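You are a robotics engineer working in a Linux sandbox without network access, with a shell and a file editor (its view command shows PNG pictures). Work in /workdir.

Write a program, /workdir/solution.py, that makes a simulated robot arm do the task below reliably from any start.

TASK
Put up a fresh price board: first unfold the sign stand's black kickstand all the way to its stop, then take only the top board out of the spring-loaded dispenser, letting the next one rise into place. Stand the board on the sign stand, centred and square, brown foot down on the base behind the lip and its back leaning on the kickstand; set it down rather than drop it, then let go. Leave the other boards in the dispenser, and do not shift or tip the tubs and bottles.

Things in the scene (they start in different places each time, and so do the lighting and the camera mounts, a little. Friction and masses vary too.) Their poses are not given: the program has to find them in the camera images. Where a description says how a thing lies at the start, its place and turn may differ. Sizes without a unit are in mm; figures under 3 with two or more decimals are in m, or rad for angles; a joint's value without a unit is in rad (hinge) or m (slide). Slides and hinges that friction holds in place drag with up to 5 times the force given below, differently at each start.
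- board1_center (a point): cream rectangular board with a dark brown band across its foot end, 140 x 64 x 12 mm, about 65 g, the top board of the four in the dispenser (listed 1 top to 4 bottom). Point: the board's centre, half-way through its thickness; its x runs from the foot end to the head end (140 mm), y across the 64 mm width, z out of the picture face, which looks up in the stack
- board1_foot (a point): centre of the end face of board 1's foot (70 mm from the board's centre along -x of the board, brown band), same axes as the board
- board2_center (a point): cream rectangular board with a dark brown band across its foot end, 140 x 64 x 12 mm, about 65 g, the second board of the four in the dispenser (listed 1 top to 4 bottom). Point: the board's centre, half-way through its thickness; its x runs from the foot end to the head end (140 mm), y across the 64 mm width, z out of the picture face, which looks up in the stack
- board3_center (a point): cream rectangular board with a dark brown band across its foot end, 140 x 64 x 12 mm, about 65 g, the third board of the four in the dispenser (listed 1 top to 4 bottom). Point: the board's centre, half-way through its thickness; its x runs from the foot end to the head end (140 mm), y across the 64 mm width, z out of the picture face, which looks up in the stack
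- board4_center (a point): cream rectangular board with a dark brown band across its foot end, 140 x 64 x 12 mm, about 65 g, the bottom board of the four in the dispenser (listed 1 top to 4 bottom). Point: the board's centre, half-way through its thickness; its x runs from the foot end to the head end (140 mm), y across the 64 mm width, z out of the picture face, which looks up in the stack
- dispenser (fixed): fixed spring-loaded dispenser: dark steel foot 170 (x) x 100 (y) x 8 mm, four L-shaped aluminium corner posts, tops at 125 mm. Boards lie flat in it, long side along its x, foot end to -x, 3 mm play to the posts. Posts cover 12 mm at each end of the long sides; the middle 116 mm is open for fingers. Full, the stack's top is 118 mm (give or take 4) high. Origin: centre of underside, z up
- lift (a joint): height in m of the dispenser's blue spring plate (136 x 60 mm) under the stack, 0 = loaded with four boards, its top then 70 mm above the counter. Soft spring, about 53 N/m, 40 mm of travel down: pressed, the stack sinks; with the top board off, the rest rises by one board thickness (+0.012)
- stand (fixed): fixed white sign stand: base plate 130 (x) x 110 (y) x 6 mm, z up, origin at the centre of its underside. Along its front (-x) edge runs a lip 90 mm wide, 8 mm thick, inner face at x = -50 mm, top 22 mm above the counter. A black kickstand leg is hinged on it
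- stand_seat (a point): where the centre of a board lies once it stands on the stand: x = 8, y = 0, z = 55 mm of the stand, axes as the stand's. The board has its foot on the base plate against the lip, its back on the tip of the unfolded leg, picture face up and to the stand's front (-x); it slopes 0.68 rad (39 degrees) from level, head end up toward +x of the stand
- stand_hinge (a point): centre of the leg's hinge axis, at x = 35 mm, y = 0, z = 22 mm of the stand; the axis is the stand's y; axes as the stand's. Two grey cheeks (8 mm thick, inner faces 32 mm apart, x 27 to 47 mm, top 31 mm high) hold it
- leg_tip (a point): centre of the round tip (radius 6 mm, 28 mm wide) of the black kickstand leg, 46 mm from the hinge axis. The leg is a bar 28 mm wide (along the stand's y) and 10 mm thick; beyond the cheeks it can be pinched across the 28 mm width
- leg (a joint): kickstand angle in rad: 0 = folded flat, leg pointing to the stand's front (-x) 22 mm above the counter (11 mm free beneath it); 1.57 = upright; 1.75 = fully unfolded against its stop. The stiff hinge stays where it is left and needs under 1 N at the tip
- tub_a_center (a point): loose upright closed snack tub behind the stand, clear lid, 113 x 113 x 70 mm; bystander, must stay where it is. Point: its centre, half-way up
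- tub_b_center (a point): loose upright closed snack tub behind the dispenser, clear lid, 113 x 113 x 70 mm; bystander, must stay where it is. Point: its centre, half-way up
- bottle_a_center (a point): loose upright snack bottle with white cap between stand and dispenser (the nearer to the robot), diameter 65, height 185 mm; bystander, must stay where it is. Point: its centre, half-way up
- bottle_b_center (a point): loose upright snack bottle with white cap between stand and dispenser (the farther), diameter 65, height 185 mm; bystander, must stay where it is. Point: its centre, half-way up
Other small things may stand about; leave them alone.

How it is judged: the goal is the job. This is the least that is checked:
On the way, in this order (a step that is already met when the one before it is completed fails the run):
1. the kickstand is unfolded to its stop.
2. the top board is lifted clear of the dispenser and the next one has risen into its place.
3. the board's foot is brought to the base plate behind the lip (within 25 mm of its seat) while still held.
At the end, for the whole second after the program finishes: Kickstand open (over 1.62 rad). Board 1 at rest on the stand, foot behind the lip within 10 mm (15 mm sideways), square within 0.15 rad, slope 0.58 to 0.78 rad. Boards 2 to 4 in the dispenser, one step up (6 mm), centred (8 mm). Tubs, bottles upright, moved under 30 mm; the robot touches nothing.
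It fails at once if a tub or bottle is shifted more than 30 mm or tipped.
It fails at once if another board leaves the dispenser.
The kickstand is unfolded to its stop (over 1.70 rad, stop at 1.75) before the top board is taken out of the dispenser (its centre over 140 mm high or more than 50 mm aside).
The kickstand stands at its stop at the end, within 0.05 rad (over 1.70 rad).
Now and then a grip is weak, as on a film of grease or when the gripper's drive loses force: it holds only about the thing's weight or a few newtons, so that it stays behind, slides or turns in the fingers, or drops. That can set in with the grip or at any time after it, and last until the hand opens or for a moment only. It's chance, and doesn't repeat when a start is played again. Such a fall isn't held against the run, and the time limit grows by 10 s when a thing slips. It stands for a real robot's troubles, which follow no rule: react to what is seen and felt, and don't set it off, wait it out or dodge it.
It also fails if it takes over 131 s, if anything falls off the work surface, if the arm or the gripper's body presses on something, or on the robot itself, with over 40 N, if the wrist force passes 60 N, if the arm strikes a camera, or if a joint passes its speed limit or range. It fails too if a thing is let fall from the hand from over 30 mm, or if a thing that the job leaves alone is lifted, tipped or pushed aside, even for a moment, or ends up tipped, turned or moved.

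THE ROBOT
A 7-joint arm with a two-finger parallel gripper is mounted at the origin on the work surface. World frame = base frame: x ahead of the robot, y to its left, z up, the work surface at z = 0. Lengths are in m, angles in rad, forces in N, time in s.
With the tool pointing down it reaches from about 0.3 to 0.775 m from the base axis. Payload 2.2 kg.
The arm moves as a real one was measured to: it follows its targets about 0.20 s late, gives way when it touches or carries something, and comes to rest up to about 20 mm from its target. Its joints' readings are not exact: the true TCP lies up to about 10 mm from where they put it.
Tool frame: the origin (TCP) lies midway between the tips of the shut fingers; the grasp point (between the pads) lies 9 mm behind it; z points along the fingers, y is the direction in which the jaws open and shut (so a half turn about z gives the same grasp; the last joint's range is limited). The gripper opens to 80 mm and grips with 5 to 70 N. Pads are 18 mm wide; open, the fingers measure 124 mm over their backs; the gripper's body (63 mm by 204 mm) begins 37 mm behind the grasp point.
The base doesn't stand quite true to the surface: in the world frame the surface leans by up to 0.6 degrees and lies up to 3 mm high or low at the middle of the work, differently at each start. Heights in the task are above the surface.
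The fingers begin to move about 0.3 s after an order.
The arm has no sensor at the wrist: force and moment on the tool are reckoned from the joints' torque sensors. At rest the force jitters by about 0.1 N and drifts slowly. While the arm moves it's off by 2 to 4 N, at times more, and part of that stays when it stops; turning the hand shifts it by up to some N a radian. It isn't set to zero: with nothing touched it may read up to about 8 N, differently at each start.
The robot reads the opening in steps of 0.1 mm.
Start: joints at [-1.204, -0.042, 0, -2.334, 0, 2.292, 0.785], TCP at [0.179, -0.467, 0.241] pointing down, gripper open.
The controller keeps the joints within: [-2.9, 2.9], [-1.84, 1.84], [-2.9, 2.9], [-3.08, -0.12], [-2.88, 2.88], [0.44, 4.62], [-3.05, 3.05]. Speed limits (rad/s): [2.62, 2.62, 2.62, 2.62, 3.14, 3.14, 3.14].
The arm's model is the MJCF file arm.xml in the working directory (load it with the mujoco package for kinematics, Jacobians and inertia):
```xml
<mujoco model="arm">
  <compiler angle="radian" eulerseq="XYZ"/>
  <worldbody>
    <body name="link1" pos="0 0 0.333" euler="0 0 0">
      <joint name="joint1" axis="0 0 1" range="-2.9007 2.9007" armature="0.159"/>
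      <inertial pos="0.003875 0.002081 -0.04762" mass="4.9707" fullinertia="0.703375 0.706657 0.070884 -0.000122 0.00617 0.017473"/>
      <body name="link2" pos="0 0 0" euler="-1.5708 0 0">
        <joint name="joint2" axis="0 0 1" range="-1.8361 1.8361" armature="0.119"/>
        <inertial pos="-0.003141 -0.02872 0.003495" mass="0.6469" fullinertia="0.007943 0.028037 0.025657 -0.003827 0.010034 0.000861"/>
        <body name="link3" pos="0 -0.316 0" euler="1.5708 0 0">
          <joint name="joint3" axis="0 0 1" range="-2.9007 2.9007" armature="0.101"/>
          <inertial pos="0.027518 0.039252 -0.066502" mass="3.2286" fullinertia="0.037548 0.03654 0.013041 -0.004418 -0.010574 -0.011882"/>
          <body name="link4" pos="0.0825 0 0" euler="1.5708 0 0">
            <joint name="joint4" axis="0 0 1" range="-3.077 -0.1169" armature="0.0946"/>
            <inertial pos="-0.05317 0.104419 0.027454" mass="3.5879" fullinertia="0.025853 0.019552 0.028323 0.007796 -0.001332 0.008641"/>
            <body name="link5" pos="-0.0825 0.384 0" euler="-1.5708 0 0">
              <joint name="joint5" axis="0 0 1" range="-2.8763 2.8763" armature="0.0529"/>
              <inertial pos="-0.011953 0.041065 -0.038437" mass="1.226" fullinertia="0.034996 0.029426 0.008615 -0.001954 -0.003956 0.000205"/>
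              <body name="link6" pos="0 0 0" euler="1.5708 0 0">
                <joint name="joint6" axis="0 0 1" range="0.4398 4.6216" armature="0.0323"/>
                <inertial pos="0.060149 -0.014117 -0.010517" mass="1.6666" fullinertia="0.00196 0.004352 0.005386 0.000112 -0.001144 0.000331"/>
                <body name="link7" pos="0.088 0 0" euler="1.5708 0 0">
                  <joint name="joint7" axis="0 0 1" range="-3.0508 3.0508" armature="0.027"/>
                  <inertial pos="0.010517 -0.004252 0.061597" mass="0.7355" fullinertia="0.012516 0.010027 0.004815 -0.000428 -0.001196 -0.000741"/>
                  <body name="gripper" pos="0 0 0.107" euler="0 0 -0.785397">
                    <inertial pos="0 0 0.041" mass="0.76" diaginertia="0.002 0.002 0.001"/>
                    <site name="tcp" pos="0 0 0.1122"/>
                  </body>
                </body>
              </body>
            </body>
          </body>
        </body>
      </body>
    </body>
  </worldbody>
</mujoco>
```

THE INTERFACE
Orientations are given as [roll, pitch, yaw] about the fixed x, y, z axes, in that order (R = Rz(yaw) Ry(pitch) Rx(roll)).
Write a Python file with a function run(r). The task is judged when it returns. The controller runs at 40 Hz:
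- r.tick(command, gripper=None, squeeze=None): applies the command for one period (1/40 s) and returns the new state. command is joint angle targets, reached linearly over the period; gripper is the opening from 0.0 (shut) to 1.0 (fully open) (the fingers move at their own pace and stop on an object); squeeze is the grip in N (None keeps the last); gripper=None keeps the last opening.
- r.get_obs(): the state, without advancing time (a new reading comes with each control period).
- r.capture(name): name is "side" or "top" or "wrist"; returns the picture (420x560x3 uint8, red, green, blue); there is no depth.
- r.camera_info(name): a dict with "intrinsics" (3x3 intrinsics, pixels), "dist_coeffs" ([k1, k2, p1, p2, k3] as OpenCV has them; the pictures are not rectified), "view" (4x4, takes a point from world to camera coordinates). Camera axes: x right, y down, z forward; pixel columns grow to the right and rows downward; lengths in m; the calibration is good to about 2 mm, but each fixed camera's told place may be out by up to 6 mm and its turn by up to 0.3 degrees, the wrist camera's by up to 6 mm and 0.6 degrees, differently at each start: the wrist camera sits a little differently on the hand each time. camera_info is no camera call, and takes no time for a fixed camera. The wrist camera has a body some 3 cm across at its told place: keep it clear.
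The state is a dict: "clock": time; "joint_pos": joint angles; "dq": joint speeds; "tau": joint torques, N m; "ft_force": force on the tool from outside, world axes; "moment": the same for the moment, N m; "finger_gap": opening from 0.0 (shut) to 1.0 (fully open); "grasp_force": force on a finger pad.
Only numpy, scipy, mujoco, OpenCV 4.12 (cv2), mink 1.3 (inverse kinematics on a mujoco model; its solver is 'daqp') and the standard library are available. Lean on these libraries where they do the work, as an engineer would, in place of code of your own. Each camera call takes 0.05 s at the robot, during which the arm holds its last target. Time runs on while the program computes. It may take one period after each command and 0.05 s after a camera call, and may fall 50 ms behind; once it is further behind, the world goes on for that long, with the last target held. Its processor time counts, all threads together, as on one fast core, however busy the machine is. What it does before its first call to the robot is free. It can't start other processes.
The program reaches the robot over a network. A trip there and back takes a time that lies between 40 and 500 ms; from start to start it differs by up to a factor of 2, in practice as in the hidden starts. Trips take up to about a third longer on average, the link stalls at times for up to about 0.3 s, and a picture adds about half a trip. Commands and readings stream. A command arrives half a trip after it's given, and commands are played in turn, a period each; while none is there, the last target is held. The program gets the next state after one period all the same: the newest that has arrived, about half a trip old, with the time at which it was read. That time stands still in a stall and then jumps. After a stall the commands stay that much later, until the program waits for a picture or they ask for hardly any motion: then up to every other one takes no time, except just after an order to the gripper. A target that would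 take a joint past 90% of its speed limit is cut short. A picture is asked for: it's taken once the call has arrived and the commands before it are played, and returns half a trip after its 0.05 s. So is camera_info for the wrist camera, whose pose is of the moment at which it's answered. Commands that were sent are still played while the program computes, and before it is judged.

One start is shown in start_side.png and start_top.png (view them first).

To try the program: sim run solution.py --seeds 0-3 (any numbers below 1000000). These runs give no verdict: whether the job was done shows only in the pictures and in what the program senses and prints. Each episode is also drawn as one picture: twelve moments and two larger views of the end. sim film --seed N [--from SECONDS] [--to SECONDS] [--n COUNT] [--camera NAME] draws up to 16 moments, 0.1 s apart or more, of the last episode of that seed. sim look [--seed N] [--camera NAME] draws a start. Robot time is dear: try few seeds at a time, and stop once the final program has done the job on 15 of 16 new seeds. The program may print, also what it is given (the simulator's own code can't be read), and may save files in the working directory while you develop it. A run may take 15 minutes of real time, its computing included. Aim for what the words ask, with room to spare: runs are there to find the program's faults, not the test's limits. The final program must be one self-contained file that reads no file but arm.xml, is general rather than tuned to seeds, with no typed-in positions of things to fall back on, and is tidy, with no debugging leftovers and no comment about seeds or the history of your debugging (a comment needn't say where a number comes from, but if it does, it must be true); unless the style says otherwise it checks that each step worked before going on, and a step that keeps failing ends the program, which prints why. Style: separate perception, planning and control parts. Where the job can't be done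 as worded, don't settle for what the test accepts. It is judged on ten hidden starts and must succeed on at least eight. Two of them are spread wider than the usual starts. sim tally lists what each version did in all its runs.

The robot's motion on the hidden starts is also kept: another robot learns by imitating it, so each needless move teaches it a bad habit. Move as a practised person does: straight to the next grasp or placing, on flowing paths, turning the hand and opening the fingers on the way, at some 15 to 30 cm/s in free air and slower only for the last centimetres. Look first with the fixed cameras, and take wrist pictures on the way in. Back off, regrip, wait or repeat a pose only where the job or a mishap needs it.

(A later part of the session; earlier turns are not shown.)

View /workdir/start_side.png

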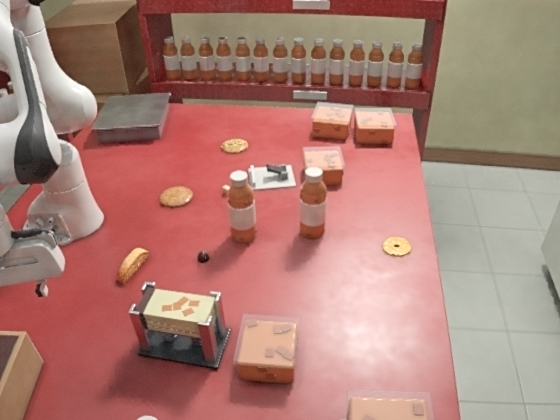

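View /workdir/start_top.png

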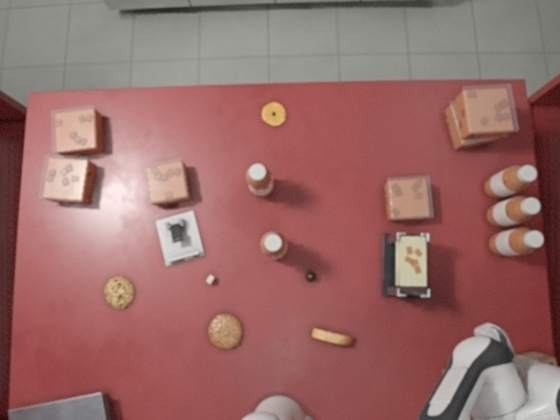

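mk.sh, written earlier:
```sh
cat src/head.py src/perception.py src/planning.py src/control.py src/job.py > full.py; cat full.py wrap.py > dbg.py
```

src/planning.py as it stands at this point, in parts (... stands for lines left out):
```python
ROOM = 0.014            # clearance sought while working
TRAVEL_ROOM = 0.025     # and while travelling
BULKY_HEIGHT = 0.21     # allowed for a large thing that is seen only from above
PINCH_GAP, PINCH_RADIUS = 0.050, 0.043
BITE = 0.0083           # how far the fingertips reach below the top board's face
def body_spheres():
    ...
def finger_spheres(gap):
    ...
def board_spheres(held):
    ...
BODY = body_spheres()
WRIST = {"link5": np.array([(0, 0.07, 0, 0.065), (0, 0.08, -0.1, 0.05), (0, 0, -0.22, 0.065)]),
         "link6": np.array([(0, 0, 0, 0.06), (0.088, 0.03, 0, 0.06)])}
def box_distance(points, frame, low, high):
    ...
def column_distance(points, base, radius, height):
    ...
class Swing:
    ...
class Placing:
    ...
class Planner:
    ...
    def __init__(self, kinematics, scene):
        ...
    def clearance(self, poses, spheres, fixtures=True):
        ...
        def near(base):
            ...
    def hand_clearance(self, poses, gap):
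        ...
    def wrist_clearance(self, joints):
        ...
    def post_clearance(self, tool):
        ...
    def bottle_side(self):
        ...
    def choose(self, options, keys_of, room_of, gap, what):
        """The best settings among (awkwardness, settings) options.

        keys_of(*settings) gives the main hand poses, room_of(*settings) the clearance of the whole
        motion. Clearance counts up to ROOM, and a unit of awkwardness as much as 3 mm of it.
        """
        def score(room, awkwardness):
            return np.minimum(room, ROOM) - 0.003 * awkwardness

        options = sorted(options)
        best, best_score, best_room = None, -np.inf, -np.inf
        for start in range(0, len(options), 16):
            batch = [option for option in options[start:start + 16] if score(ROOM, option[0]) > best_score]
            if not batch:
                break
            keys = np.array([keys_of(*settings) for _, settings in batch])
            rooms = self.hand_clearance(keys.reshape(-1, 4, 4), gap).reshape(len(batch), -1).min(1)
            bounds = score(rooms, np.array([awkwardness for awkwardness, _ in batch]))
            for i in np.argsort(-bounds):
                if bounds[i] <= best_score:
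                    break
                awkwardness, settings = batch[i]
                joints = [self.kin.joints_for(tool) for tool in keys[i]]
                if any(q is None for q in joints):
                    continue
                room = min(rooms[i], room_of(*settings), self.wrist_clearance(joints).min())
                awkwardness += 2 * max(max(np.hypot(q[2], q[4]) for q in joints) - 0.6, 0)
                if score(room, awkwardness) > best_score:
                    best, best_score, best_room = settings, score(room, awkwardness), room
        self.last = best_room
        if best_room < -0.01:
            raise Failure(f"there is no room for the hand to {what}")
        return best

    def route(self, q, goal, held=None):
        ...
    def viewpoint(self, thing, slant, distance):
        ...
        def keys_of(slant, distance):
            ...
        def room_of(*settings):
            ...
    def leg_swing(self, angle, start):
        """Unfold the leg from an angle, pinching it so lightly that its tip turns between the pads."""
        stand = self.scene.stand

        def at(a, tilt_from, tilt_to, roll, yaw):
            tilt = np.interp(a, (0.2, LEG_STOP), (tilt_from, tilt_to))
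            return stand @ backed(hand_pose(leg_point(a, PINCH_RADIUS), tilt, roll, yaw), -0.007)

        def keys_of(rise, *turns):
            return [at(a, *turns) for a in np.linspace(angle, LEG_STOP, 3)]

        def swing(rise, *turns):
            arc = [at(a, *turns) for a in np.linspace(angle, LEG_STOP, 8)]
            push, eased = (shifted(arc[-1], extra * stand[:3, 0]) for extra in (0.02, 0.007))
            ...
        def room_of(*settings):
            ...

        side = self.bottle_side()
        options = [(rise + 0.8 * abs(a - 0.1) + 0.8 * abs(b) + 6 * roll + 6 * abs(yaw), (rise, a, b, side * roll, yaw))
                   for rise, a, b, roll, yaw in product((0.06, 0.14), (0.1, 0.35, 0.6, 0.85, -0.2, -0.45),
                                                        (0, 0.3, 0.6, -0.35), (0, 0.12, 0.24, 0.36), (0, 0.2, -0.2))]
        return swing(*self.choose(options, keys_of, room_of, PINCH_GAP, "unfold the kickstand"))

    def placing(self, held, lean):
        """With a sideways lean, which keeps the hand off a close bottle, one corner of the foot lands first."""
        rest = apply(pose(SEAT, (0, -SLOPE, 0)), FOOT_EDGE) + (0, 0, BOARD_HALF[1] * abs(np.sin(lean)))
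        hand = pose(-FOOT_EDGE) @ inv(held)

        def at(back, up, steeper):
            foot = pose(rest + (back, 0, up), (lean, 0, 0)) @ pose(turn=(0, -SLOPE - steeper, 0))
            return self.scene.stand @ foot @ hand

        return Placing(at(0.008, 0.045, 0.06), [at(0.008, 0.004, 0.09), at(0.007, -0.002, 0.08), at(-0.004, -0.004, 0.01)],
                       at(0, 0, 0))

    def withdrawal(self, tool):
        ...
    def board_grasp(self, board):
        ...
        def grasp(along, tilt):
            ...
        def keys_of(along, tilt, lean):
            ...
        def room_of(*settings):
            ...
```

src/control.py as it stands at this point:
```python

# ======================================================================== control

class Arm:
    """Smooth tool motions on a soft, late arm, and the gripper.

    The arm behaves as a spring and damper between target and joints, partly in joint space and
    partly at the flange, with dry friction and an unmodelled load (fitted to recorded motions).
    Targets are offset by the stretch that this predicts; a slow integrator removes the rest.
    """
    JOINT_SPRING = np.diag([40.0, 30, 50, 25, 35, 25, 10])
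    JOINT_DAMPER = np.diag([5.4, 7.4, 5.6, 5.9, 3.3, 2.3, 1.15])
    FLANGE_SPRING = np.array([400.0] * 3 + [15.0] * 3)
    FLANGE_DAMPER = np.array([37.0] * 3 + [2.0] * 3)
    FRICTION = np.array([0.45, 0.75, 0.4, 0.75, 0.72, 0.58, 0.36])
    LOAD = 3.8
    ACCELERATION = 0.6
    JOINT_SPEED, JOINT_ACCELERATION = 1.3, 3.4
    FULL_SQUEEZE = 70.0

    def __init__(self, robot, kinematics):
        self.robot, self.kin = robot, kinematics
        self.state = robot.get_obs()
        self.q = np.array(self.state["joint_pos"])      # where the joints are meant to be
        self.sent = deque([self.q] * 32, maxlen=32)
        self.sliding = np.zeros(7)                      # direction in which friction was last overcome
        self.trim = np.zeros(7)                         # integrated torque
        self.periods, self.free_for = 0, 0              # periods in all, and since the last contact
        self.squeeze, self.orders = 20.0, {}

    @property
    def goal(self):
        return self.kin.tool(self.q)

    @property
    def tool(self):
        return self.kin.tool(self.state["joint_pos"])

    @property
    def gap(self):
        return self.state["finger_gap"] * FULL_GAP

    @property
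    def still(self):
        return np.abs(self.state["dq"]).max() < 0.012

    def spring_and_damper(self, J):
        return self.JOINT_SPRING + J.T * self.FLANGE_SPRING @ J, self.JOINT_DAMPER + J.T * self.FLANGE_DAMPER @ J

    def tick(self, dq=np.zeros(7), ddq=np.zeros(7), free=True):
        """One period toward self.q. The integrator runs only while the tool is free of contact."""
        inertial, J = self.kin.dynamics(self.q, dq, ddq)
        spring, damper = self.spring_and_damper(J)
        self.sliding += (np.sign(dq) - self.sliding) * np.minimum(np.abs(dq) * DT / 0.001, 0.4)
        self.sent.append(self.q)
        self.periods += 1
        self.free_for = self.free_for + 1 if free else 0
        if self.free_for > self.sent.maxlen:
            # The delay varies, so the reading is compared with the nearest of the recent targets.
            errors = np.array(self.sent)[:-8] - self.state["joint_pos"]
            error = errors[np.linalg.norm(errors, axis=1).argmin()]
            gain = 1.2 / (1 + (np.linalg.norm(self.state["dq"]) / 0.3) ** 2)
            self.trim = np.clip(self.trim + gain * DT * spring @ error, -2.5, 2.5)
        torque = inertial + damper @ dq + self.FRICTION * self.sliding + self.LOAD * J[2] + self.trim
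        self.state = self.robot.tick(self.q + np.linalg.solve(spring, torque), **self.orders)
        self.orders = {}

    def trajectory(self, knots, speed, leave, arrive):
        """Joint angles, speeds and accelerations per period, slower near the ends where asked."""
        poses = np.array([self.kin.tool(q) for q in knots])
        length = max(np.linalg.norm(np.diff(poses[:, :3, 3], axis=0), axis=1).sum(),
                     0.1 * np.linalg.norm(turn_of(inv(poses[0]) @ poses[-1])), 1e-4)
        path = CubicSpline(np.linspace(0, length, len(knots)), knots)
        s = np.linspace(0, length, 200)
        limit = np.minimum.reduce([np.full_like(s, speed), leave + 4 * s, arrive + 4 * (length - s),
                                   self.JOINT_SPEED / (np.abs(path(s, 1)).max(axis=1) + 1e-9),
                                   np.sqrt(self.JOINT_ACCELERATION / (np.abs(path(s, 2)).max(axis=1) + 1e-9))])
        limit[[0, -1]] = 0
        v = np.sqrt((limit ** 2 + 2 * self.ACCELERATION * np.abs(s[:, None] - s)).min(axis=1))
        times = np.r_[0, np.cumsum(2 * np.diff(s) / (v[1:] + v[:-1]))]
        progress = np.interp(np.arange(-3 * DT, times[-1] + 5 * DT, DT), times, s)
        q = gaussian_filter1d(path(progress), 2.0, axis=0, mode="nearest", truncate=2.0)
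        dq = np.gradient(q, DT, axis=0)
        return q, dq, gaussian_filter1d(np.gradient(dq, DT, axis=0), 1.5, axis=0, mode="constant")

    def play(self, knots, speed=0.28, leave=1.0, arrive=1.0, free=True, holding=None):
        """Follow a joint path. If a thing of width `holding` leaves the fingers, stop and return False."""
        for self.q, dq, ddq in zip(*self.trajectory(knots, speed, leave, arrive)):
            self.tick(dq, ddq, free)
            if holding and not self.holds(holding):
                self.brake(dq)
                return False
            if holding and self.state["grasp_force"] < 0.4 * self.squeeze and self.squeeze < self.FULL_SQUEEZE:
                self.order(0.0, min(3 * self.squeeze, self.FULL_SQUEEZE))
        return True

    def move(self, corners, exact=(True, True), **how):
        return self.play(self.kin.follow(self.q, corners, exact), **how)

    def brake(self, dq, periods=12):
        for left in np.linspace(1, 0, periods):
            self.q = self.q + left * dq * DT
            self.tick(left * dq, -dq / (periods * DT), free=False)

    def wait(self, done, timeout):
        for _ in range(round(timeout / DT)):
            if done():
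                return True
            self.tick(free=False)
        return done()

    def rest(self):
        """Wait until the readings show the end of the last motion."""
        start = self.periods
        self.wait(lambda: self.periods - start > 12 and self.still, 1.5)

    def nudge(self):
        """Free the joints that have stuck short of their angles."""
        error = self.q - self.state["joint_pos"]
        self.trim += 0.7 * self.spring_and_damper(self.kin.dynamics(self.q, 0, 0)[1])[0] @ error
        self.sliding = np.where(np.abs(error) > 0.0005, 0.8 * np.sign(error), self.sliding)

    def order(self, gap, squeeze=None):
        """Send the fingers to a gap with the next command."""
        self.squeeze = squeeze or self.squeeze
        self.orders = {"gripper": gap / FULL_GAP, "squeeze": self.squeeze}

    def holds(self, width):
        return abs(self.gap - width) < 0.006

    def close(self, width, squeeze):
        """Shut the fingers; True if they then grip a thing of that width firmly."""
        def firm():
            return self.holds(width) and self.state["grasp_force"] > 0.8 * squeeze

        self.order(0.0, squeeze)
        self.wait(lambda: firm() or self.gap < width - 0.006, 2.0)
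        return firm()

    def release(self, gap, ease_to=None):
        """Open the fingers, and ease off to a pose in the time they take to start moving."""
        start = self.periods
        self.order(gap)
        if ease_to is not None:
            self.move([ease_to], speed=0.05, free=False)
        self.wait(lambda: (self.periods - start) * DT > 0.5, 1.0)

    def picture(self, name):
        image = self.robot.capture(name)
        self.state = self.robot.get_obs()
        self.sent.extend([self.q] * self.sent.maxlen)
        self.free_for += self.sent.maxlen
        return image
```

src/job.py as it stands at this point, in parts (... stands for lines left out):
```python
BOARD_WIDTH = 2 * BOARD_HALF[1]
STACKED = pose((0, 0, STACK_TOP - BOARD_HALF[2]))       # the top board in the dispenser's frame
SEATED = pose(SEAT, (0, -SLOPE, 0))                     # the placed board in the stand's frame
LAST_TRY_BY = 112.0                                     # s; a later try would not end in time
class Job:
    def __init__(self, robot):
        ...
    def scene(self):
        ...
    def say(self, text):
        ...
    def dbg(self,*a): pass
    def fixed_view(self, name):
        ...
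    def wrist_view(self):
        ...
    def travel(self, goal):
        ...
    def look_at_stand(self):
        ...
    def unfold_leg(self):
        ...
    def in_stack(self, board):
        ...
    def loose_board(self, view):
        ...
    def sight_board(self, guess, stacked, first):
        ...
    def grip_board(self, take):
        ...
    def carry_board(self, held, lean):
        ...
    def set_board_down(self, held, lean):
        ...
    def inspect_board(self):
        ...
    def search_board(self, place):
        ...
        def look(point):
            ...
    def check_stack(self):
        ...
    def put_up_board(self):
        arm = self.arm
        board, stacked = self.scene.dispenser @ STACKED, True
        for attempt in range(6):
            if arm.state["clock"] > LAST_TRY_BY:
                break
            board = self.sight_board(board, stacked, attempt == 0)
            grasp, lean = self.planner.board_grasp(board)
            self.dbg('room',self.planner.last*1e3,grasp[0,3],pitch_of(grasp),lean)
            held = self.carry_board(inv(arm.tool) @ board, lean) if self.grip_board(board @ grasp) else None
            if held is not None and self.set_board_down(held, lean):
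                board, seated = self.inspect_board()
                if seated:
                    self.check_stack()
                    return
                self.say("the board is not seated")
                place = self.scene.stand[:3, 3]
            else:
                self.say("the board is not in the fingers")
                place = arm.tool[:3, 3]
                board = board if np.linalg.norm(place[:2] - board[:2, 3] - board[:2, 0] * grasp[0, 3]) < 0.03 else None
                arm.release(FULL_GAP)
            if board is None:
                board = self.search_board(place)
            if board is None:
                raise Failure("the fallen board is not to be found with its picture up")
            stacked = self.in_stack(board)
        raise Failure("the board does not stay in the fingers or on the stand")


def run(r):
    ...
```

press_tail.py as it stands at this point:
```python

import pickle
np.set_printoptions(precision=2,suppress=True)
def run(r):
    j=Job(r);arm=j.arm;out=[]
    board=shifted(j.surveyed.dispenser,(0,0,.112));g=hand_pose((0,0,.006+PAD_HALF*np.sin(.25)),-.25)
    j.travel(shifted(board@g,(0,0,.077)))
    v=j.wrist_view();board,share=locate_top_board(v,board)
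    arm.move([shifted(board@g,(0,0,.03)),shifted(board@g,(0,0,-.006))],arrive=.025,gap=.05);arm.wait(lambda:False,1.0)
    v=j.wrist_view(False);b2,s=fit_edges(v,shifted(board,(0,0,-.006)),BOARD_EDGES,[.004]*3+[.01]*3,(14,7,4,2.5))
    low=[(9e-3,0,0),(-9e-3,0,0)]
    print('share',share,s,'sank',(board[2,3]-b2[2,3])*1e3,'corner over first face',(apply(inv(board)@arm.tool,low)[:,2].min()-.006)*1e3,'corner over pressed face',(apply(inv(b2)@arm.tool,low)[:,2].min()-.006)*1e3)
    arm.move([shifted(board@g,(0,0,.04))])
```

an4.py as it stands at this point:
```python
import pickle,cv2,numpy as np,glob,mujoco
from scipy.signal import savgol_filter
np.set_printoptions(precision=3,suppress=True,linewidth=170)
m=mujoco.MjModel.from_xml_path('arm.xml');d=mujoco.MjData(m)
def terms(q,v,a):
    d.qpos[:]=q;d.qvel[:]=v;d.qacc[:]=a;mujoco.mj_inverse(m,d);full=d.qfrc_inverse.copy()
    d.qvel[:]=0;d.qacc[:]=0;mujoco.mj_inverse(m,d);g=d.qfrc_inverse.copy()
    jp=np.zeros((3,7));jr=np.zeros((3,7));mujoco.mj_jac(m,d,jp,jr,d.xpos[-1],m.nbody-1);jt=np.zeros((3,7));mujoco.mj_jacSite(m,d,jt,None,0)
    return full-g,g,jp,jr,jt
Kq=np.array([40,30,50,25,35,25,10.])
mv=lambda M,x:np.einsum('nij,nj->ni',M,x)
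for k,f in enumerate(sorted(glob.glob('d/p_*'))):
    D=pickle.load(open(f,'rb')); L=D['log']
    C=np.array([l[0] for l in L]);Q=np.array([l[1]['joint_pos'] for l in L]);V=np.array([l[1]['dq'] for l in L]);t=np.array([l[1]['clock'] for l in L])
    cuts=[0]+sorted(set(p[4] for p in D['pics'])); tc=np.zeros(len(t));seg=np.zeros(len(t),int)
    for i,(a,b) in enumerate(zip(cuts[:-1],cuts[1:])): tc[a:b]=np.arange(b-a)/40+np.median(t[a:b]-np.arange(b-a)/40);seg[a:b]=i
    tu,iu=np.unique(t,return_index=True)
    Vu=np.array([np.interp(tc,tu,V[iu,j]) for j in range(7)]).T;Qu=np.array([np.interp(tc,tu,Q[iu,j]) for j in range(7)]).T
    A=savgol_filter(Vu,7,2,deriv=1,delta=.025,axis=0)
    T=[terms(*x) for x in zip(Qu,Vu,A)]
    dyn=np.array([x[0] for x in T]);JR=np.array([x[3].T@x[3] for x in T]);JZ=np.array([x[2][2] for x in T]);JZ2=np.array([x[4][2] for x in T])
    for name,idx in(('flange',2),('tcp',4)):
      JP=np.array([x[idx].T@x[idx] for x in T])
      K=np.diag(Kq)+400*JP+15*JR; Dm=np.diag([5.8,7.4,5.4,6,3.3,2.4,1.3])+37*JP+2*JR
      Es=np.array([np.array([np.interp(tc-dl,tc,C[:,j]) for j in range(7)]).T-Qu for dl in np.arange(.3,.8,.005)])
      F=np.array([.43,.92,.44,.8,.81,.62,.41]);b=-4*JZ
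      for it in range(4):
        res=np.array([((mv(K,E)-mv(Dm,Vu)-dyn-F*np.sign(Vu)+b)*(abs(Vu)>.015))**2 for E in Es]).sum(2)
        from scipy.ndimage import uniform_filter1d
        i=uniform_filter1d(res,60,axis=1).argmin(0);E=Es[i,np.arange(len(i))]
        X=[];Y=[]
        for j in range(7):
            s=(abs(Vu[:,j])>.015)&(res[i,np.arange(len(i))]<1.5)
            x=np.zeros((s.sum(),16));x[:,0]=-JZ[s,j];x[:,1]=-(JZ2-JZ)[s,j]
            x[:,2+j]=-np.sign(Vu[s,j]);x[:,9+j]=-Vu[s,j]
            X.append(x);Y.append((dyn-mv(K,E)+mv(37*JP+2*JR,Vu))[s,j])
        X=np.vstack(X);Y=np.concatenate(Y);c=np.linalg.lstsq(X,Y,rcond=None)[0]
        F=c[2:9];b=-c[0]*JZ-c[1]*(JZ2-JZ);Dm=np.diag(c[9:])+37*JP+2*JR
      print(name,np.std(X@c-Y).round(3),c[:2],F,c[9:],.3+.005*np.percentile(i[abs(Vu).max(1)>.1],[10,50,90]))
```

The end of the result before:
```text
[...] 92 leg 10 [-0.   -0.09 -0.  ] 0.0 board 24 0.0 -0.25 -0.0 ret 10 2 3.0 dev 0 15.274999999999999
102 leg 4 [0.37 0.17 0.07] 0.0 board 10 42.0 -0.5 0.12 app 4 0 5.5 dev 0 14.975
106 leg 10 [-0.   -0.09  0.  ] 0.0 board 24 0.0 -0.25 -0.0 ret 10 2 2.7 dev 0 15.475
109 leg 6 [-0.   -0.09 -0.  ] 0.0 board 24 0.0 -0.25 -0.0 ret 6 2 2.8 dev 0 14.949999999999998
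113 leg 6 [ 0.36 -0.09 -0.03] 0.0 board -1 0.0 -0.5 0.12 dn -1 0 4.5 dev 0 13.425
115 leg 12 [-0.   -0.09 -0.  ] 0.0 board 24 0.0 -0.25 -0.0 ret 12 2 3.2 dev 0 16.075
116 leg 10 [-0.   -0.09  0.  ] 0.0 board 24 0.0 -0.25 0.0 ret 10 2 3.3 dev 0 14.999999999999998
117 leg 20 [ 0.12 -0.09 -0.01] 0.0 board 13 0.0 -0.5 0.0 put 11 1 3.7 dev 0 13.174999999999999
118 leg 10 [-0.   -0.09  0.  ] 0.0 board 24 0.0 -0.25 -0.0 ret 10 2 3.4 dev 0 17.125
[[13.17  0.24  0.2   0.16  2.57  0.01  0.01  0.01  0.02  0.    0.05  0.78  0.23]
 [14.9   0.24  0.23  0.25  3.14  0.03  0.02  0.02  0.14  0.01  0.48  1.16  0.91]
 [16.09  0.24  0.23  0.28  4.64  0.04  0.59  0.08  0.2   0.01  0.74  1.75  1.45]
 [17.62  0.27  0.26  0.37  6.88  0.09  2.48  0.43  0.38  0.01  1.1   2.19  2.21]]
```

```bash
cd /workdir; python - <<'E'
s=open('src/planning.py').read()
a=s.index("        def keys_of(rise, *turns)");b=s.index("    def placing(")
s=s[:a]+'''        def beyond(tool, extra):
            return shifted(tool, extra * stand[:3, 0])

        def keys_of(*turns):
            return [at(angle, *turns), beyond(at(LEG_STOP, *turns), 0.01)]

        def approach(pinch):
            ways = [[shifted(pinch, (0, 0, rise)), pinch] for rise in (0.06, 0.14)]
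            rooms = [min(self.hand_clearance(curve([start, *way], 10), PINCH_GAP).min(), ROOM) for way in ways]
            return ways[np.argmax(rooms)], max(rooms)

        def swing(*turns):
            arc = [at(a, *turns) for a in np.linspace(angle, LEG_STOP, 8)]
            eased = beyond(arc[-1], 0.007)
            return Swing(approach(arc[0])[0], [*arc[1:], beyond(arc[-1], 0.02)], eased,
                         [shifted(eased, (0, 0, 0.035)), stand @ hand_pose((0.025, 0, 0.16))])

        def room_of(*turns):
            plan = swing(*turns)
            poses = np.r_[curve([start, *plan.approach], 10), plan.arc[:-1], curve([plan.eased, *plan.retreat], 6)]
            tips = apply(inv(stand) @ plan.approach[-1], list(product((-PAD_HALF, PAD_HALF), (-0.037, 0.037), [0])))
            return min(self.hand_clearance(poses, PINCH_GAP).min(), tips[:, 2].min() + 0.003)

        side = self.bottle_side()
        options = [(0.8 * abs(a - 0.1) + 0.8 * abs(b) + 6 * roll + 6 * abs(yaw), (a, b, side * roll, yaw))
                   for a, b, roll, yaw in product((0.1, 0.35, 0.6, 0.85, -0.2, -0.45), (0, 0.3, 0.6, -0.35),
                                                  (0, 0.12, 0.24, 0.36), (0, 0.2, -0.2))]
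        return swing(*self.choose(options, keys_of, room_of, PINCH_GAP, "unfold the kickstand"))

'''+s[b:]
s=s.replace("        best, best_score, best_room = None, -np.inf, -np.inf\n        for start","        best, best_score, best_room = None, -np.inf, -np.inf\n        for start").replace("if bounds[i] <= best_score:","if bounds[i] <= best_score + 0.0005:")
s=s.replace('''                joints = [self.kin.joints_for(tool) for tool in keys[i]]
''','''                room = min(rooms[i], room_of(*settings))
                if score(room, awkwardness) <= best_score:
                    continue
                joints = [self.kin.joints_for(tool) for tool in keys[i]]
''').replace("room = min(rooms[i], room_of(*settings), self.wrist_clearance(joints).min())","room = min(room, self.wrist_clearance(joints).min())")
open('src/planning.py','w').write(s)
s=open('src/control.py').read()
s=s.replace('''return False."""
        for self.q''','''return False."""
        harder = min(1.75 * self.squeeze, self.FULL_SQUEEZE)
        for self.q''')
s=s.replace('''                self.brake(dq)
''','''                self.lost_at = self.tool[:3, 3]
                self.brake(dq)
''')
s=s.replace('''< 0.4 * self.squeeze and self.squeeze < self.FULL_SQUEEZE:
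                self.order(0.0, min(3 * self.squeeze, self.FULL_SQUEEZE))''','''< 0.25 * self.squeeze and self.squeeze < harder:
                self.order(0.0, harder)''')
s=s.replace("        self.squeeze, self.orders = 20.0, {}\n","        self.squeeze, self.orders = 20.0, {}\n        self.lost_at = None                             # where a thing left the fingers during a motion\n")
s=s.replace("        self.order(0.0, squeeze)\n","        self.lost_at = None\n        self.order(0.0, squeeze)\n")
open('src/control.py','w').write(s)
s=open('src/job.py').read()
s=s.replace("                place = arm.tool[:3, 3]\n","                place = arm.tool[:3, 3] if arm.lost_at is None else arm.lost_at\n")
open('src/job.py','w').write(s)
E
export OMP_NUM_THREADS=1 OPENBLAS_NUM_THREADS=1; python tplan.py | tail -5; sh mk.sh; cat full.py press_tail.py > press.py; sed -i 's/fit_edges(v,shifted(board,(0,0,-.006)),BOARD_EDGES,\[.004\]\*3+\[.01\]\*3,(14,7,4,2.5))/fit_board(v,shifted(board,(0,0,-.006)),[.004]*3+[.01]*3,True)/' press.py; sim run press.py --seeds 3,14 | grep share;  sim run dbg.py --seeds 20-25 | grep -v fingers
```

```text
120 leg 13 [-0.   -0.56 -0.  ] 0.0 board 14 -14.0 -0.25 0.0 app 12 0 6.3 dev 0 14.225
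[[13.17  0.24  0.2   0.16  2.57  0.02  0.01  0.01  0.02  0.01  0.05  0.78  0.23]
 [14.9   0.24  0.23  0.25  3.14  0.03  0.02  0.02  0.15  0.01  0.5   1.16  0.94]
 [16.09  0.24  0.23  0.28  5.14  0.05  0.11  0.08  0.22  0.01  0.84  1.71  1.58]
 [17.62  0.27  0.26  0.37  7.13  0.1   0.27  0.39  0.39  0.01  1.38  2.23  3.16]]
  peaks (forces smoothed over 0.04 s; joint_speed as a share of its limit): {'wrist_N': 1.04, 'joint_speed': 0.28}
  peaks (forces smoothed over 0.04 s; joint_speed as a share of its limit): {'wrist_N': 1.09, 'joint_speed': 0.23}
seed 20: ran (29.01 s, 0.63 s of it while the program computed)
  peaks (forces smoothed over 0.04 s; joint_speed as a share of its limit): {'wrist_N': 11.91, 'joint_speed': 0.35}
  printed:
       6.2    # stand [486.634 245.467   2.717] 1.0
      6.2 s  kickstand at 0.16 rad
       6.2    # room 24.199
      12.4    # stand [486.232 242.058   3.279] 0.992
     12.4 s  kickstand at its stop (reads 1.77 rad)
      16.3    # board [ 487.039 -379.437  120.979] [-0.016  0.002  0.019] 0.954
      16.3    # room 23.025 0.0 -0.25 -0.0
      18.6    # grip 63.151 [ 0.187  0.473 -0.407]
      22.7    # inhand [1.083 0.734 0.445] [ 0.004 -0.    -0.002]
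      24.4    # pressed [ 6.254 -3.386  3.045]
      26.7    # final 0.839 0.797
     26.7 s  board's foot [ 0.8 -7.4 -0.7] mm from its seat, slope 0.68 rad, turned -0.00 rad
      27.5    # stack -0.0
     27.5 s  done
    d/r_483_240.pkl
seed 21: ran (26.57 s, 0.71 s of it while the program computed)
  peaks (forces smoothed over 0.04 s; joint_speed as a share of its limit): {'wrist_N': 10.51, 'joint_speed': 0.35}
  printed:
       4.6    # stand [ 536.519 -309.563    9.425] 1.0
      4.6 s  kickstand at 0.19 rad
       4.6    # room 25.468
      10.6    # stand [ 533.113 -311.391    9.053] 0.992
     10.6 s  kickstand at its stop (reads 1.77 rad)
      14.2    # board [510.31  253.048 117.703] [-0.009 -0.004 -0.241] 0.99
      14.2    # room 23.655 0.0 -0.25 0.0
      16.4    # grip 63.05 [ 0.278 -0.177  0.853]
      20.5    # inhand [-0.985  0.047  0.149] [0.001 0.006 0.005]
      22.1    # pressed [5.946 2.925 3.18 ]
      24.3    # final 0.817 0.712
     24.3 s  board's foot [-2.   0.8 -0.4] mm from its seat, slope 0.68 rad, turned 0.00 rad
      25.1    # stack 0.002
     25.1 s  done
    d/r_540_-300.pkl
seed 22: ran (27.96 s, 0.78 s of it while the program computed)
  peaks (forces smoothed over 0.04 s; joint_speed as a share of its limit): {'wrist_N': 10.9, 'joint_speed': 0.31}
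  printed:
       6.4    # stand [643.321 202.51    4.716] 1.0
      6.4 s  kickstand at 0.07 rad
       6.4    # room 19.619
      12.8    # stand [641.321 198.787   3.643] 0.992
     12.8 s  kickstand at its stop (reads 1.76 rad)
      15.8    # board [ 587.421 -149.707  115.698] [-0.01  -0.007  0.098] 1.0
      15.8    # room 23.648 0.0 -0.25 -0.0
      18.0    # grip 63.151 [-0.079 -0.174 -0.262]
      21.8    # inhand [-0.662 -0.035 -0.315] [0.003 0.009 0.001]
      23.4    # pressed [ 5.178 -2.66   3.693]
      25.7    # final 0.741 0.744
     25.7 s  board's foot [-5.7 -6.6 -0.7] mm from its seat, slope 0.68 rad, turned 0.00 rad
      26.4    # stack 0.002
     26.4 s  done
    d/r_638_202.pkl
seed 23: ran (30.15 s, 0.72 s of it while the program computed)
  peaks (forces smoothed over 0.04 s; joint_speed as a share of its limit): {'wrist_N': 12.94, 'joint_speed': 0.37}
  printed:
       4.5    # stand [ 509.612 -253.075    8.494] 1.0
      4.5 s  kickstand at 0.58 rad
       4.5    # room 21.961
      7.0 s  no firm hold on the kickstand
       9.5    # stand [ 506.886 -255.352    9.583] 0.992
      9.5 s  kickstand at 0.03 rad
       9.5    # room 18.641
      15.6    # stand [ 506.862 -255.159    9.373] 0.992
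     15.6 s  kickstand at its stop (reads 1.76 rad)
      18.6    # board [611.934 138.05  119.14 ] [-0.02  -0.012 -0.217] 0.99
      18.6    # room 23.637 0.0 -0.25 0.0
      20.7    # grip 63.05 [-0.051  0.603  0.75 ]
      24.2    # inhand [-0.366  0.839  0.   ] [0.008 0.008 0.001]
      25.8    # pressed [6.012 2.6   2.344]
      28.0    # final 0.71 0.788
     28.0 s  board's foot [ 0.7  0.4 -0.3] mm from its seat, slope 0.68 rad, turned 0.00 rad
      28.6    # stack -0.0
     28.6 s  done
    d/r_508_-253.pkl
seed 24: ran (26.21 s, 0.86 s of it while the program computed)
  peaks (forces smoothed over 0.04 s; joint_speed as a share of its limit): {'wrist_N': 11.41, 'joint_speed': 0.35}
  printed:
       5.4    # stand [438.52  277.333   7.579] 1.0
      5.4 s  kickstand at 0.11 rad
       5.4    # room 21.857
      11.3    # stand [437.856 274.035   6.999] 0.992
     11.3 s  kickstand at its stop (reads 1.76 rad)
      14.5    # board [ 504.45  -270.559  117.739] [ 0.006 -0.011 -0.009] 0.974
      14.5    # room 14.518 0.0 -0.5 -0.0
      16.7    # grip 62.949 [-0.19  -0.722  0.337]
      20.3    # inhand [-0.599 -0.485 -2.374] [-0.001  0.001 -0.002]
      22.2    # pressed [ 4.015 -0.3    1.963]
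      24.2    # final 0.866 0.627
     24.2 s  board's foot [-2.7 -2.  -7.3] mm from its seat, slope 0.67 rad, turned -0.00 rad
      24.8    # stack -0.0
     24.8 s  done
    d/r_428_283.pkl
seed 25: ran (26.47 s, 1.12 s of it while the program computed)
  peaks (forces smoothed over 0.04 s; joint_speed as a share of its limit): {'wrist_N': 10.86, 'joint_speed': 0.41}
  printed:
       4.9    # stand [ 607.997 -264.18     6.649] 1.0
      4.9 s  kickstand at 0.33 rad
       4.9    # room 31.14
      11.0    # stand [ 604.873 -266.235    7.257] 0.992
     11.0 s  kickstand at its stop (reads 1.78 rad)
      13.9    # board [530.102  95.713 117.505] [-0.011 -0.006 -0.084] 1.0
      13.9    # room 11.317 0.042 -0.25 0.0
      16.2    # grip 63.05 [-0.677  1.131 -0.08 ]
      20.1    # inhand [-1.71   1.341 -0.867] [-0.    -0.003  0.   ]
      22.0    # pressed [5.677 2.518 2.173]
      24.2    # final 0.808 0.737
     24.2 s  board's foot [-0.7  2.3 -1.6] mm from its seat, slope 0.66 rad, turned 0.01 rad
      24.9    # stack -1
     24.9 s  the dispenser is hidden from the side camera
     24.9 s  done
    d/r_602_-260.pkl
seed 20 drawn, picture: /workdir/pics/film_28_20.png
seed 21 drawn, picture: /workdir/pics/film_28_21.png
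seed 22 drawn, picture: /workdir/pics/film_28_22.png
seed 23 drawn, picture: /workdir/pics/film_28_23.png
seed 24 drawn, picture: /workdir/pics/film_28_24.png
seed 25 drawn, picture: /workdir/pics/film_28_25.png
6 run
```

```bash
cd /workdir; cat > bl.py <<'E'
from tp import *
def dirs(Q,w=.002):
    s=np.zeros(7);out=[]
    for a,b in zip(Q,np.r_[Q[:1],Q[:-1]]): s=np.clip(s+(a-b)/w,-1,1);out.append(s)
    return np.array(out)
runs=[]
for f in sorted(glob.glob('d/r_*')):
    D=pickle.load(open(f,'rb'));X=D['mount']@pose(*np.split(np.median(D['fits'],0),2));obs=[]
    L=D['log'];Q=[l[1]['joint_pos'] for l in L]
    for q in D['pics'][::-1]:
        if q[3]>0: Q.insert(q[3],q[2]['joint_pos'])
    Q=np.array(Q)
    for k,q in enumerate(D['pics']):
        if q[0]!='wrist' or q[2]['finger_gap']<.9: continue
        tool=kin.tool(q[2]['joint_pos'])
        if np.linalg.norm(tool[:2,3]-D['stand'][:2,3])>.13: continue
        v=View(q[1],D['cams']['wrist'],X@inv(tool));T,s=fit_stand(v,D['stand'],.005);T,s=fit_stand(v,T,.005)
        i=np.argmin(np.abs(Q-q[2]['joint_pos']).sum(1)-1e-9*np.arange(len(Q)))
        if s>.6: obs.append((q[2]['joint_pos'],Q[:i+1],v.to_camera@T,s,q[2]['tau']))
    runs.append((f,X,obs,D['stand']))
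    print(f,[(((inv(X@inv(kin.tool(o[0])))@o[2])[:3,3]-D['stand'][:3,3])*1e3).round(1).tolist()+[dirs(o[1])[-1][[0,2]].round(1).tolist()] for o in obs])
for w in (.001,.003,.006,.012):
  S=[[dirs(o[1],w)[-1] for o in r[2]] for r in runs]
  def f(y):
    R=[y[:7]*.1,y[7:10]*.1]
    for k,((fn,X,obs,St),ss) in enumerate(zip(runs,S)):
        z=y[10+10*k:20+10*k];R.append(z)
        P=np.array([(kin.tool(o[0]+z[:7]*.003-y[:7]*1e-3*s)@pose(turn=z[7:]*.005+y[7:10]*1e-3)@inv(X)@o[2])[:3,3] for o,s in zip(obs,ss)])
        R.append((P-P.mean(0)).ravel()/.0007)
    return np.concatenate(R)
  s=least_squares(f,np.zeros(10+10*len(runs)),loss='soft_l1',max_nfev=6);print(w,s.cost,s.x[:10].round(2))
D=pickle.load(open('d/r_508_-253.pkl','rb'));E=pickle.load(open('d/r_428_283.pkl','rb'))
z=lambda im:cv2.resize(im[30:240,140:420,::-1],None,fx=2,fy=2)
cv2.imwrite('m.png',np.vstack([np.hstack([z(D['pics'][2][1]),z(D['pics'][3][1]),z(E['pics'][2][1])]),np.hstack([p[1][...,::-1] for p in E['pics'][4:7]])]))
E
export OMP_NUM_THREADS=1 OPENBLAS_NUM_THREADS=1; python bl.py; grep -n "fit_board(v" press.py | tail -1
```

View /workdir/m.png

```text
d/r_420_133.pkl [[1.1, 2.4, -0.2, [1.0, 1.0]], [0.0, 0.0, 0.1, [1.0, 1.0]], [1.1, 7.3, -1.9, [1.0, -0.9]]]
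d/r_428_283.pkl [[0.2, 3.6, -0.6, [1.0, -1.0]], [-0.3, -0.0, -0.4, [1.0, 1.0]], [0.5, 0.8, -0.0, [1.0, 1.0]]]
d/r_450_-140.pkl [[3.7, 4.6, 1.3, [1.0, 1.0]], [0.0, 0.0, 0.1, [1.0, -1.0]]]
d/r_483_240.pkl [[0.3, 3.5, -0.6, [1.0, -1.0]], [0.0, 0.0, 0.1, [1.0, 1.0]], [-0.3, 4.2, -1.5, [1.0, -1.0]]]
d/r_508_-253.pkl [[2.7, 2.2, -0.8, [1.0, 0.5]], [0.1, -0.2, 0.3, [1.0, -1.0]], [0.0, 0.0, 0.1, [-1.0, -1.0]], [1.7, 2.0, -2.7, [-1.0, 1.0]]]
d/r_518_268.pkl [[1.0, 3.4, 0.3, [1.0, 1.0]], [0.0, 0.0, 0.1, [1.0, 1.0]], [-0.1, 3.8, -0.6, [1.0, -1.0]]]
d/r_538_-283.pkl [[3.3, 1.3, 0.3, [1.0, -1.0]], [0.0, -0.0, 0.1, [0.4, -1.0]], [2.9, 1.9, -1.1, [-1.0, 1.0]]]
d/r_540_-300.pkl [[3.4, 1.9, 0.3, [1.0, -1.0]], [0.1, 0.0, 0.1, [-0.8, -1.0]], [5.0, 1.2, -1.6, [-1.0, 1.0]]]
d/r_550_-130.pkl [[2.9, 4.0, -0.3, [1.0, 1.0]], [0.0, 0.0, 0.1, [1.0, -1.0]]]
d/r_575_105.pkl [[1.5, 2.2, -0.3, [1.0, 1.0]], [0.0, -0.0, 0.1, [-1.0, 1.0]], [0.8, -0.6, 0.4, [1.0, 1.0]]]
d/r_580_-113.pkl [[3.1, 4.9, 0.5, [1.0, 1.0]], [0.2, 0.9, 0.5, [1.0, -1.0]], [0.0, 0.0, 0.0, [1.0, -1.0]], [0.6, 2.7, 0.1, [-1.0, -1.0]]]
d/r_580_155.pkl [[1.1, 2.7, -0.6, [1.0, -1.0]], [0.0, -0.0, 0.0, [-1.0, 1.0]], [3.3, 3.4, -1.4, [1.0, -1.0]]]
d/r_602_-260.pkl [[3.1, 2.1, -0.6, [1.0, -1.0]], [-0.1, 0.0, -0.5, [-1.0, -1.0]], [2.3, 1.5, -1.7, [-1.0, 1.0]]]
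d/r_638_202.pkl [[1.8, 3.7, 1.4, [1.0, -1.0]], [0.1, -0.0, 0.2, [0.8, -0.1]], [6.4, 4.0, -0.5, [-1.0, 0.3]]]
0.001 59.69554747991707 [ 1.59 -1.45  0.26  0.    5.1   0.89 -9.89  8.04 19.3   8.29]
0.003 61.162123096684034 [ 1.19 -1.47  0.58 -0.08  3.9   0.99 -6.12  6.89 19.38 12.33]
0.006 59.81353875541374 [ 1.33 -1.53  0.84 -0.12  3.8   0.99 -5.25  7.96 19.84 11.73]
0.012 56.56139414319203 [ 1.72 -1.61  1.06 -0.11  6.47  0.95 -1.88 10.75 20.65  7.03]
1320:    v=j.wrist_view(False);b2,s=fit_board(v,shifted(board,(0,0,-.006)),[.004]*3+[.01]*3,True)
```

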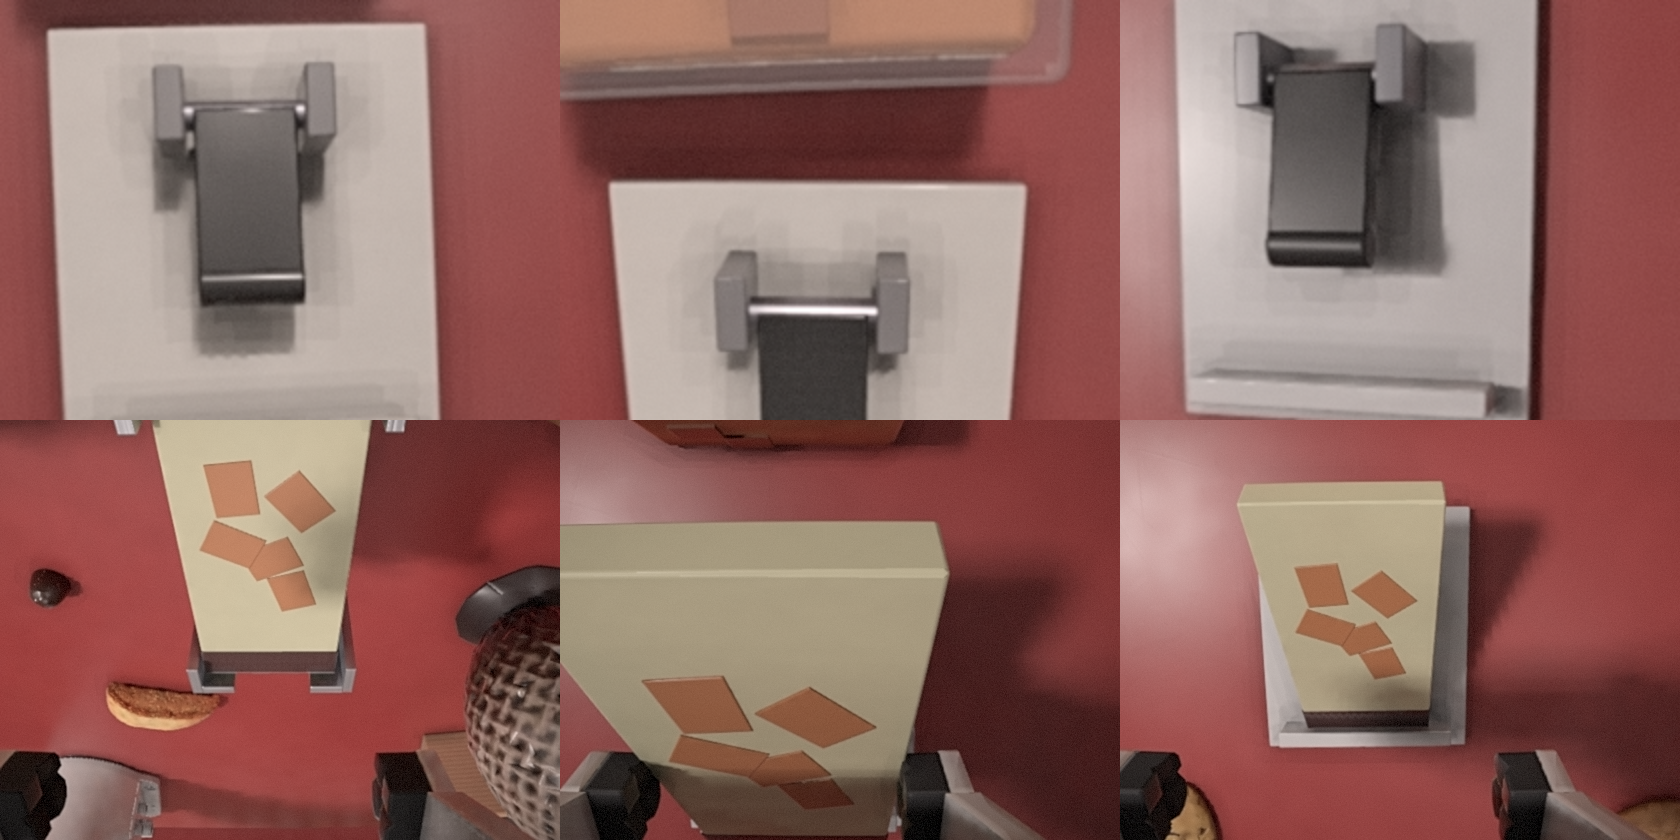

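```bash
cd /workdir; cat > bl2.py <<'E'
src=open('bl.py').read();exec(src[:src.index("for w in")].replace("    print(f,","    if 0:print(f,").replace("runs.append((f,X,obs,D['stand']))","runs.append((f,X,obs,survey(View(D['pics'][0][1],D['cams']['top'],D['cams']['top']['view'])).stand))"))
def grav(q):
    kin.data.qpos[:]=q;kin.data.qvel[:]=0;kin.data.qacc[:]=0;mujoco.mj_inverse(kin.model,kin.data);return kin.data.qfrc_inverse.copy()
S=[[dirs(o[1],.003)[-1] for o in r[2]] for r in runs];G=[[grav(o[0]) for o in r[2]] for r in runs]
from scipy.sparse import lil_matrix
for name,use in(('none',(0,0,0)),('off',(1,0,0)),('off+bl',(1,1,0)),('off+comp',(1,0,1)),('comp',(0,0,1)),('all',(1,1,1))):
  def f(y,show=False):
    R=[y[:21]*.1];E=[]
    for k,((fn,X,obs,St),ss,gg) in enumerate(zip(runs,S,G)):
        z=y[21+10*k:31+10*k];R.append(z)
        P=np.array([(kin.tool(o[0]+z[:7]*.002+use[0]*y[:7]*1e-3-use[1]*y[7:14]*.3e-3*s-use[2]*y[14:21]*g*np.array([1,1,1,1,4,4,4])*1e-4)@pose(turn=z[7:]*.004)@inv(X)@o[2])[:3,3] for o,s,g in zip(obs,ss,gg)])
        R.append((P-P.mean(0)).ravel()/.0007);R.append((P.mean(0)-St[:3,3])/[.005,.005,.002]);E.append(P-P[1])
    if show: print('   rms diff',np.sqrt((np.vstack([e[[0]+list(range(2,len(e)))] for e in E])**2).mean(0))*1e3)
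    return np.concatenate(R)
  n=21+10*len(runs);sp=lil_matrix((len(f(np.zeros(n))),n));sp[:,:21]=1;a=21
  for k,r in enumerate(runs): m=13+3*len(r[2]);sp[a:a+m,21+10*k:31+10*k]=1;a+=m
  s=least_squares(f,np.zeros(n),loss='soft_l1',max_nfev=12,jac_sparsity=sp);print(name,round(s.cost,1),s.x[:21].round(1).reshape(3,7)[np.array(use)>0].tolist());f(np.r_[s.x[:21],np.zeros(n-21)],True)
E
export OMP_NUM_THREADS=1 OPENBLAS_NUM_THREADS=1; python bl2.py
```

```text
none 128.3 []
   rms diff [2.4777 3.0867 1.0378]
off 41.9 [[-1.3, 0.4, 8.2, -15.1, 10.3, 12.6, -1.5]]
   rms diff [1.5063 0.6201 0.6508]
off+bl 34.0 [[1.5, 4.6, 5.4, -9.9, 10.5, 13.4, 1.0], [-0.4, -2.7, 0.9, 0.5, 0.1, 0.2, 0.4]]
   rms diff [1.3573 0.5098 0.521 ]
off+comp 32.4 [[0.1, 13.0, 7.1, -4.8, 9.9, 22.6, 0.2], [0.0, -1.8, 1.1, 0.9, -1.7, 8.6, -0.0]]
   rms diff [1.1142 0.5719 0.4782]
comp 91.2 [[0.0, 0.2, -1.7, 2.4, -64.4, -1.4, -0.0]]
   rms diff [2.7504 1.5173 0.6835]
all 30.6 [[1.5, 9.5, 5.4, -7.6, 9.8, 19.1, 3.2], [-0.8, -1.9, 0.9, 0.3, -0.2, -0.4, 0.9], [0.0, -0.6, 0.2, -0.9, -2.7, 6.1, 0.0]]
   rms diff [1.1744 0.44   0.4347]
```

```bash
cd /workdir; cat > an6.py <<'E'
import pickle,numpy as np,glob,mujoco
from scipy.signal import savgol_filter
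from scipy.ndimage import uniform_filter1d
src=open('an4.py').read();exec(src[:src.index('for k,f in')])
XX=[];YY=[];JJ=[];per=[]
for f in sorted(glob.glob('d/r_*')):
    D=pickle.load(open(f,'rb')); L=D['log']
    C=np.array([l[0] for l in L]);Q=np.array([l[1]['joint_pos'] for l in L]);V=np.array([l[1]['dq'] for l in L]);t=np.array([l[1]['clock'] for l in L]);gf=np.array([l[1]['grasp_force'] for l in L]);gap=np.array([l[1]['finger_gap'] for l in L])
    cuts=sorted(set([0,len(L)]+[p[3] for p in D['pics']])); tc=np.zeros(len(t));bad=np.zeros(len(t),bool)
    for a,b in zip(cuts[:-1],cuts[1:]):
        tc[a:b]=np.arange(b-a)/40+np.median(t[a:b]-np.arange(b-a)/40);bad[a:a+28]=1;bad[b-4:b]=1
    bad|=abs(tc-t)>.04
    if (np.diff(tc)<=0).any(): continue
    tu,iu=np.unique(t,return_index=True)
    Vu=np.array([np.interp(tc,tu,V[iu,j]) for j in range(7)]).T;Qu=np.array([np.interp(tc,tu,Q[iu,j]) for j in range(7)]).T
    A=savgol_filter(Vu,7,2,deriv=1,delta=.025,axis=0);T=[terms(*x) for x in zip(Qu,Vu,A)]
    dyn=np.array([x[0] for x in T]);G=np.array([x[1] for x in T]);JR=np.array([x[3].T@x[3] for x in T]);JZ=np.array([x[2][2] for x in T]);JZ2=np.array([x[4][2] for x in T]);JP=np.array([x[2].T@x[2] for x in T])
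    z=[]
    for q in Qu: d.qpos[:]=q;mujoco.mj_kinematics(m,d);z.append(d.site_xpos[0,2])
    bad|=(gf>1)&(np.array(z)<.09)
    K=np.diag(Kq)+400*JP+15*JR; Dm=np.diag([5.4,7.4,5.6,5.9,3.3,2.3,1.15])+37*JP+2*JR
    Es=np.array([np.array([np.interp(tc-dl,tc,C[:,j]) for j in range(7)]).T-Qu for dl in np.arange(.25,.85,.004)]);F=np.array([.5,.85,.45,.8,.8,.62,.4])
    res=np.array([((mv(K,E)-mv(Dm,Vu)-dyn-F*np.sign(Vu)-3.8*JZ)*(abs(Vu)>.015))**2 for E in Es]).sum(2)*~bad
    i=uniform_filter1d(res,50,axis=1).argmin(0);E=Es[i,np.arange(len(i))];X=[];Y=[]
    for j in range(7):
        s=(abs(Vu[:,j])>.012)&(res[i,np.arange(len(i))]<2.5)&~bad
        x=np.zeros((s.sum(),31));x[:,0]=-JZ[s,j];x[:,1]=-(JZ2-JZ)[s,j];x[:,2]=-(JZ2[:,j]*(gf>1))[s]
        x[:,3+j]=-np.sign(Vu[s,j]);x[:,10+j]=-Vu[s,j];x[:,17+j]=-1;x[:,24+j]=-np.sign(Vu[s,j])*(abs(G[s,1])-35)/10
        X.append(x);Y.append((dyn-mv(K,E)+mv(37*JP+2*JR,Vu))[s,j]);JJ.append(np.full(s.sum(),j))
    XX.append(np.vstack(X));YY.append(np.concatenate(Y))
X=np.vstack(XX);Y=np.concatenate(YY);J=np.concatenate(JJ)
for n in (17,24,31):
    c=np.linalg.lstsq(X[:,:n],Y,rcond=None)[0];e=X[:,:n]@c-Y;print(n,c[:3],c[3:].reshape(-1,7),[e[J==j].std().round(2) for j in range(7)],sep='\n')
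for x,y in zip(XX,YY): print(np.linalg.lstsq(x[:,3:10],y-x@c,rcond=None)[0]+c[3:10])
E
export OMP_NUM_THREADS=1 OPENBLAS_NUM_THREADS=1; python an6.py
```

```text
17
[3.757 3.563 0.605]
[[0.689 1.054 0.743 0.894 0.838 0.6   0.364]
 [5.207 7.039 6.172 5.903 3.329 2.582 1.289]]
[np.float64(0.29), np.float64(0.25), np.float64(0.21), np.float64(0.17), np.float64(0.07), np.float64(0.08), np.float64(0.03)]
24
[3.414 3.934 0.575]
[[ 0.689  0.981  0.742  0.746  0.833  0.608  0.369]
 [ 5.206  7.257  6.193  6.127  3.272  2.522  1.268]
 [ 0.002 -0.427 -0.004 -0.223  0.086  0.123 -0.038]]
[np.float64(0.29), np.float64(0.24), np.float64(0.21), np.float64(0.15), np.float64(0.07), np.float64(0.08), np.float64(0.03)]
31
[3.395 3.775 0.539]
[[ 0.712  0.991  0.755  0.752  0.829  0.607  0.368]
 [ 5.109  7.316  6.192  6.128  3.264  2.527  1.268]
 [-0.01  -0.442 -0.003 -0.214  0.086  0.124 -0.038]
 [-0.037  0.077  0.023  0.021 -0.009 -0.004 -0.002]]
[np.float64(0.28), np.float64(0.23), np.float64(0.21), np.float64(0.15), np.float64(0.07), np.float64(0.08), np.float64(0.03)]
[0.723 0.915 0.81  0.728 0.828 0.607 0.369]
[0.764 0.969 0.763 0.766 0.84  0.588 0.373]
[0.729 0.946 0.76  0.706 0.806 0.596 0.353]
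[0.666 0.998 0.743 0.739 0.829 0.609 0.378]
[0.671 1.006 0.742 0.758 0.832 0.615 0.363]
[0.691 0.997 0.77  0.749 0.827 0.609 0.368]
[0.684 1.045 0.802 0.767 0.826 0.624 0.363]
[0.624 1.065 0.699 0.745 0.824 0.622 0.363]
[0.814 0.951 0.755 0.736 0.842 0.602 0.366]
[0.833 0.971 0.77  0.754 0.82  0.604 0.37 ]
[0.711 1.005 0.771 0.765 0.83  0.596 0.364]
[0.771 0.942 0.754 0.773 0.829 0.606 0.37 ]
[0.701 1.034 0.774 0.789 0.842 0.622 0.363]
[0.635 1.    0.565 0.736 0.825 0.601 0.382]
```

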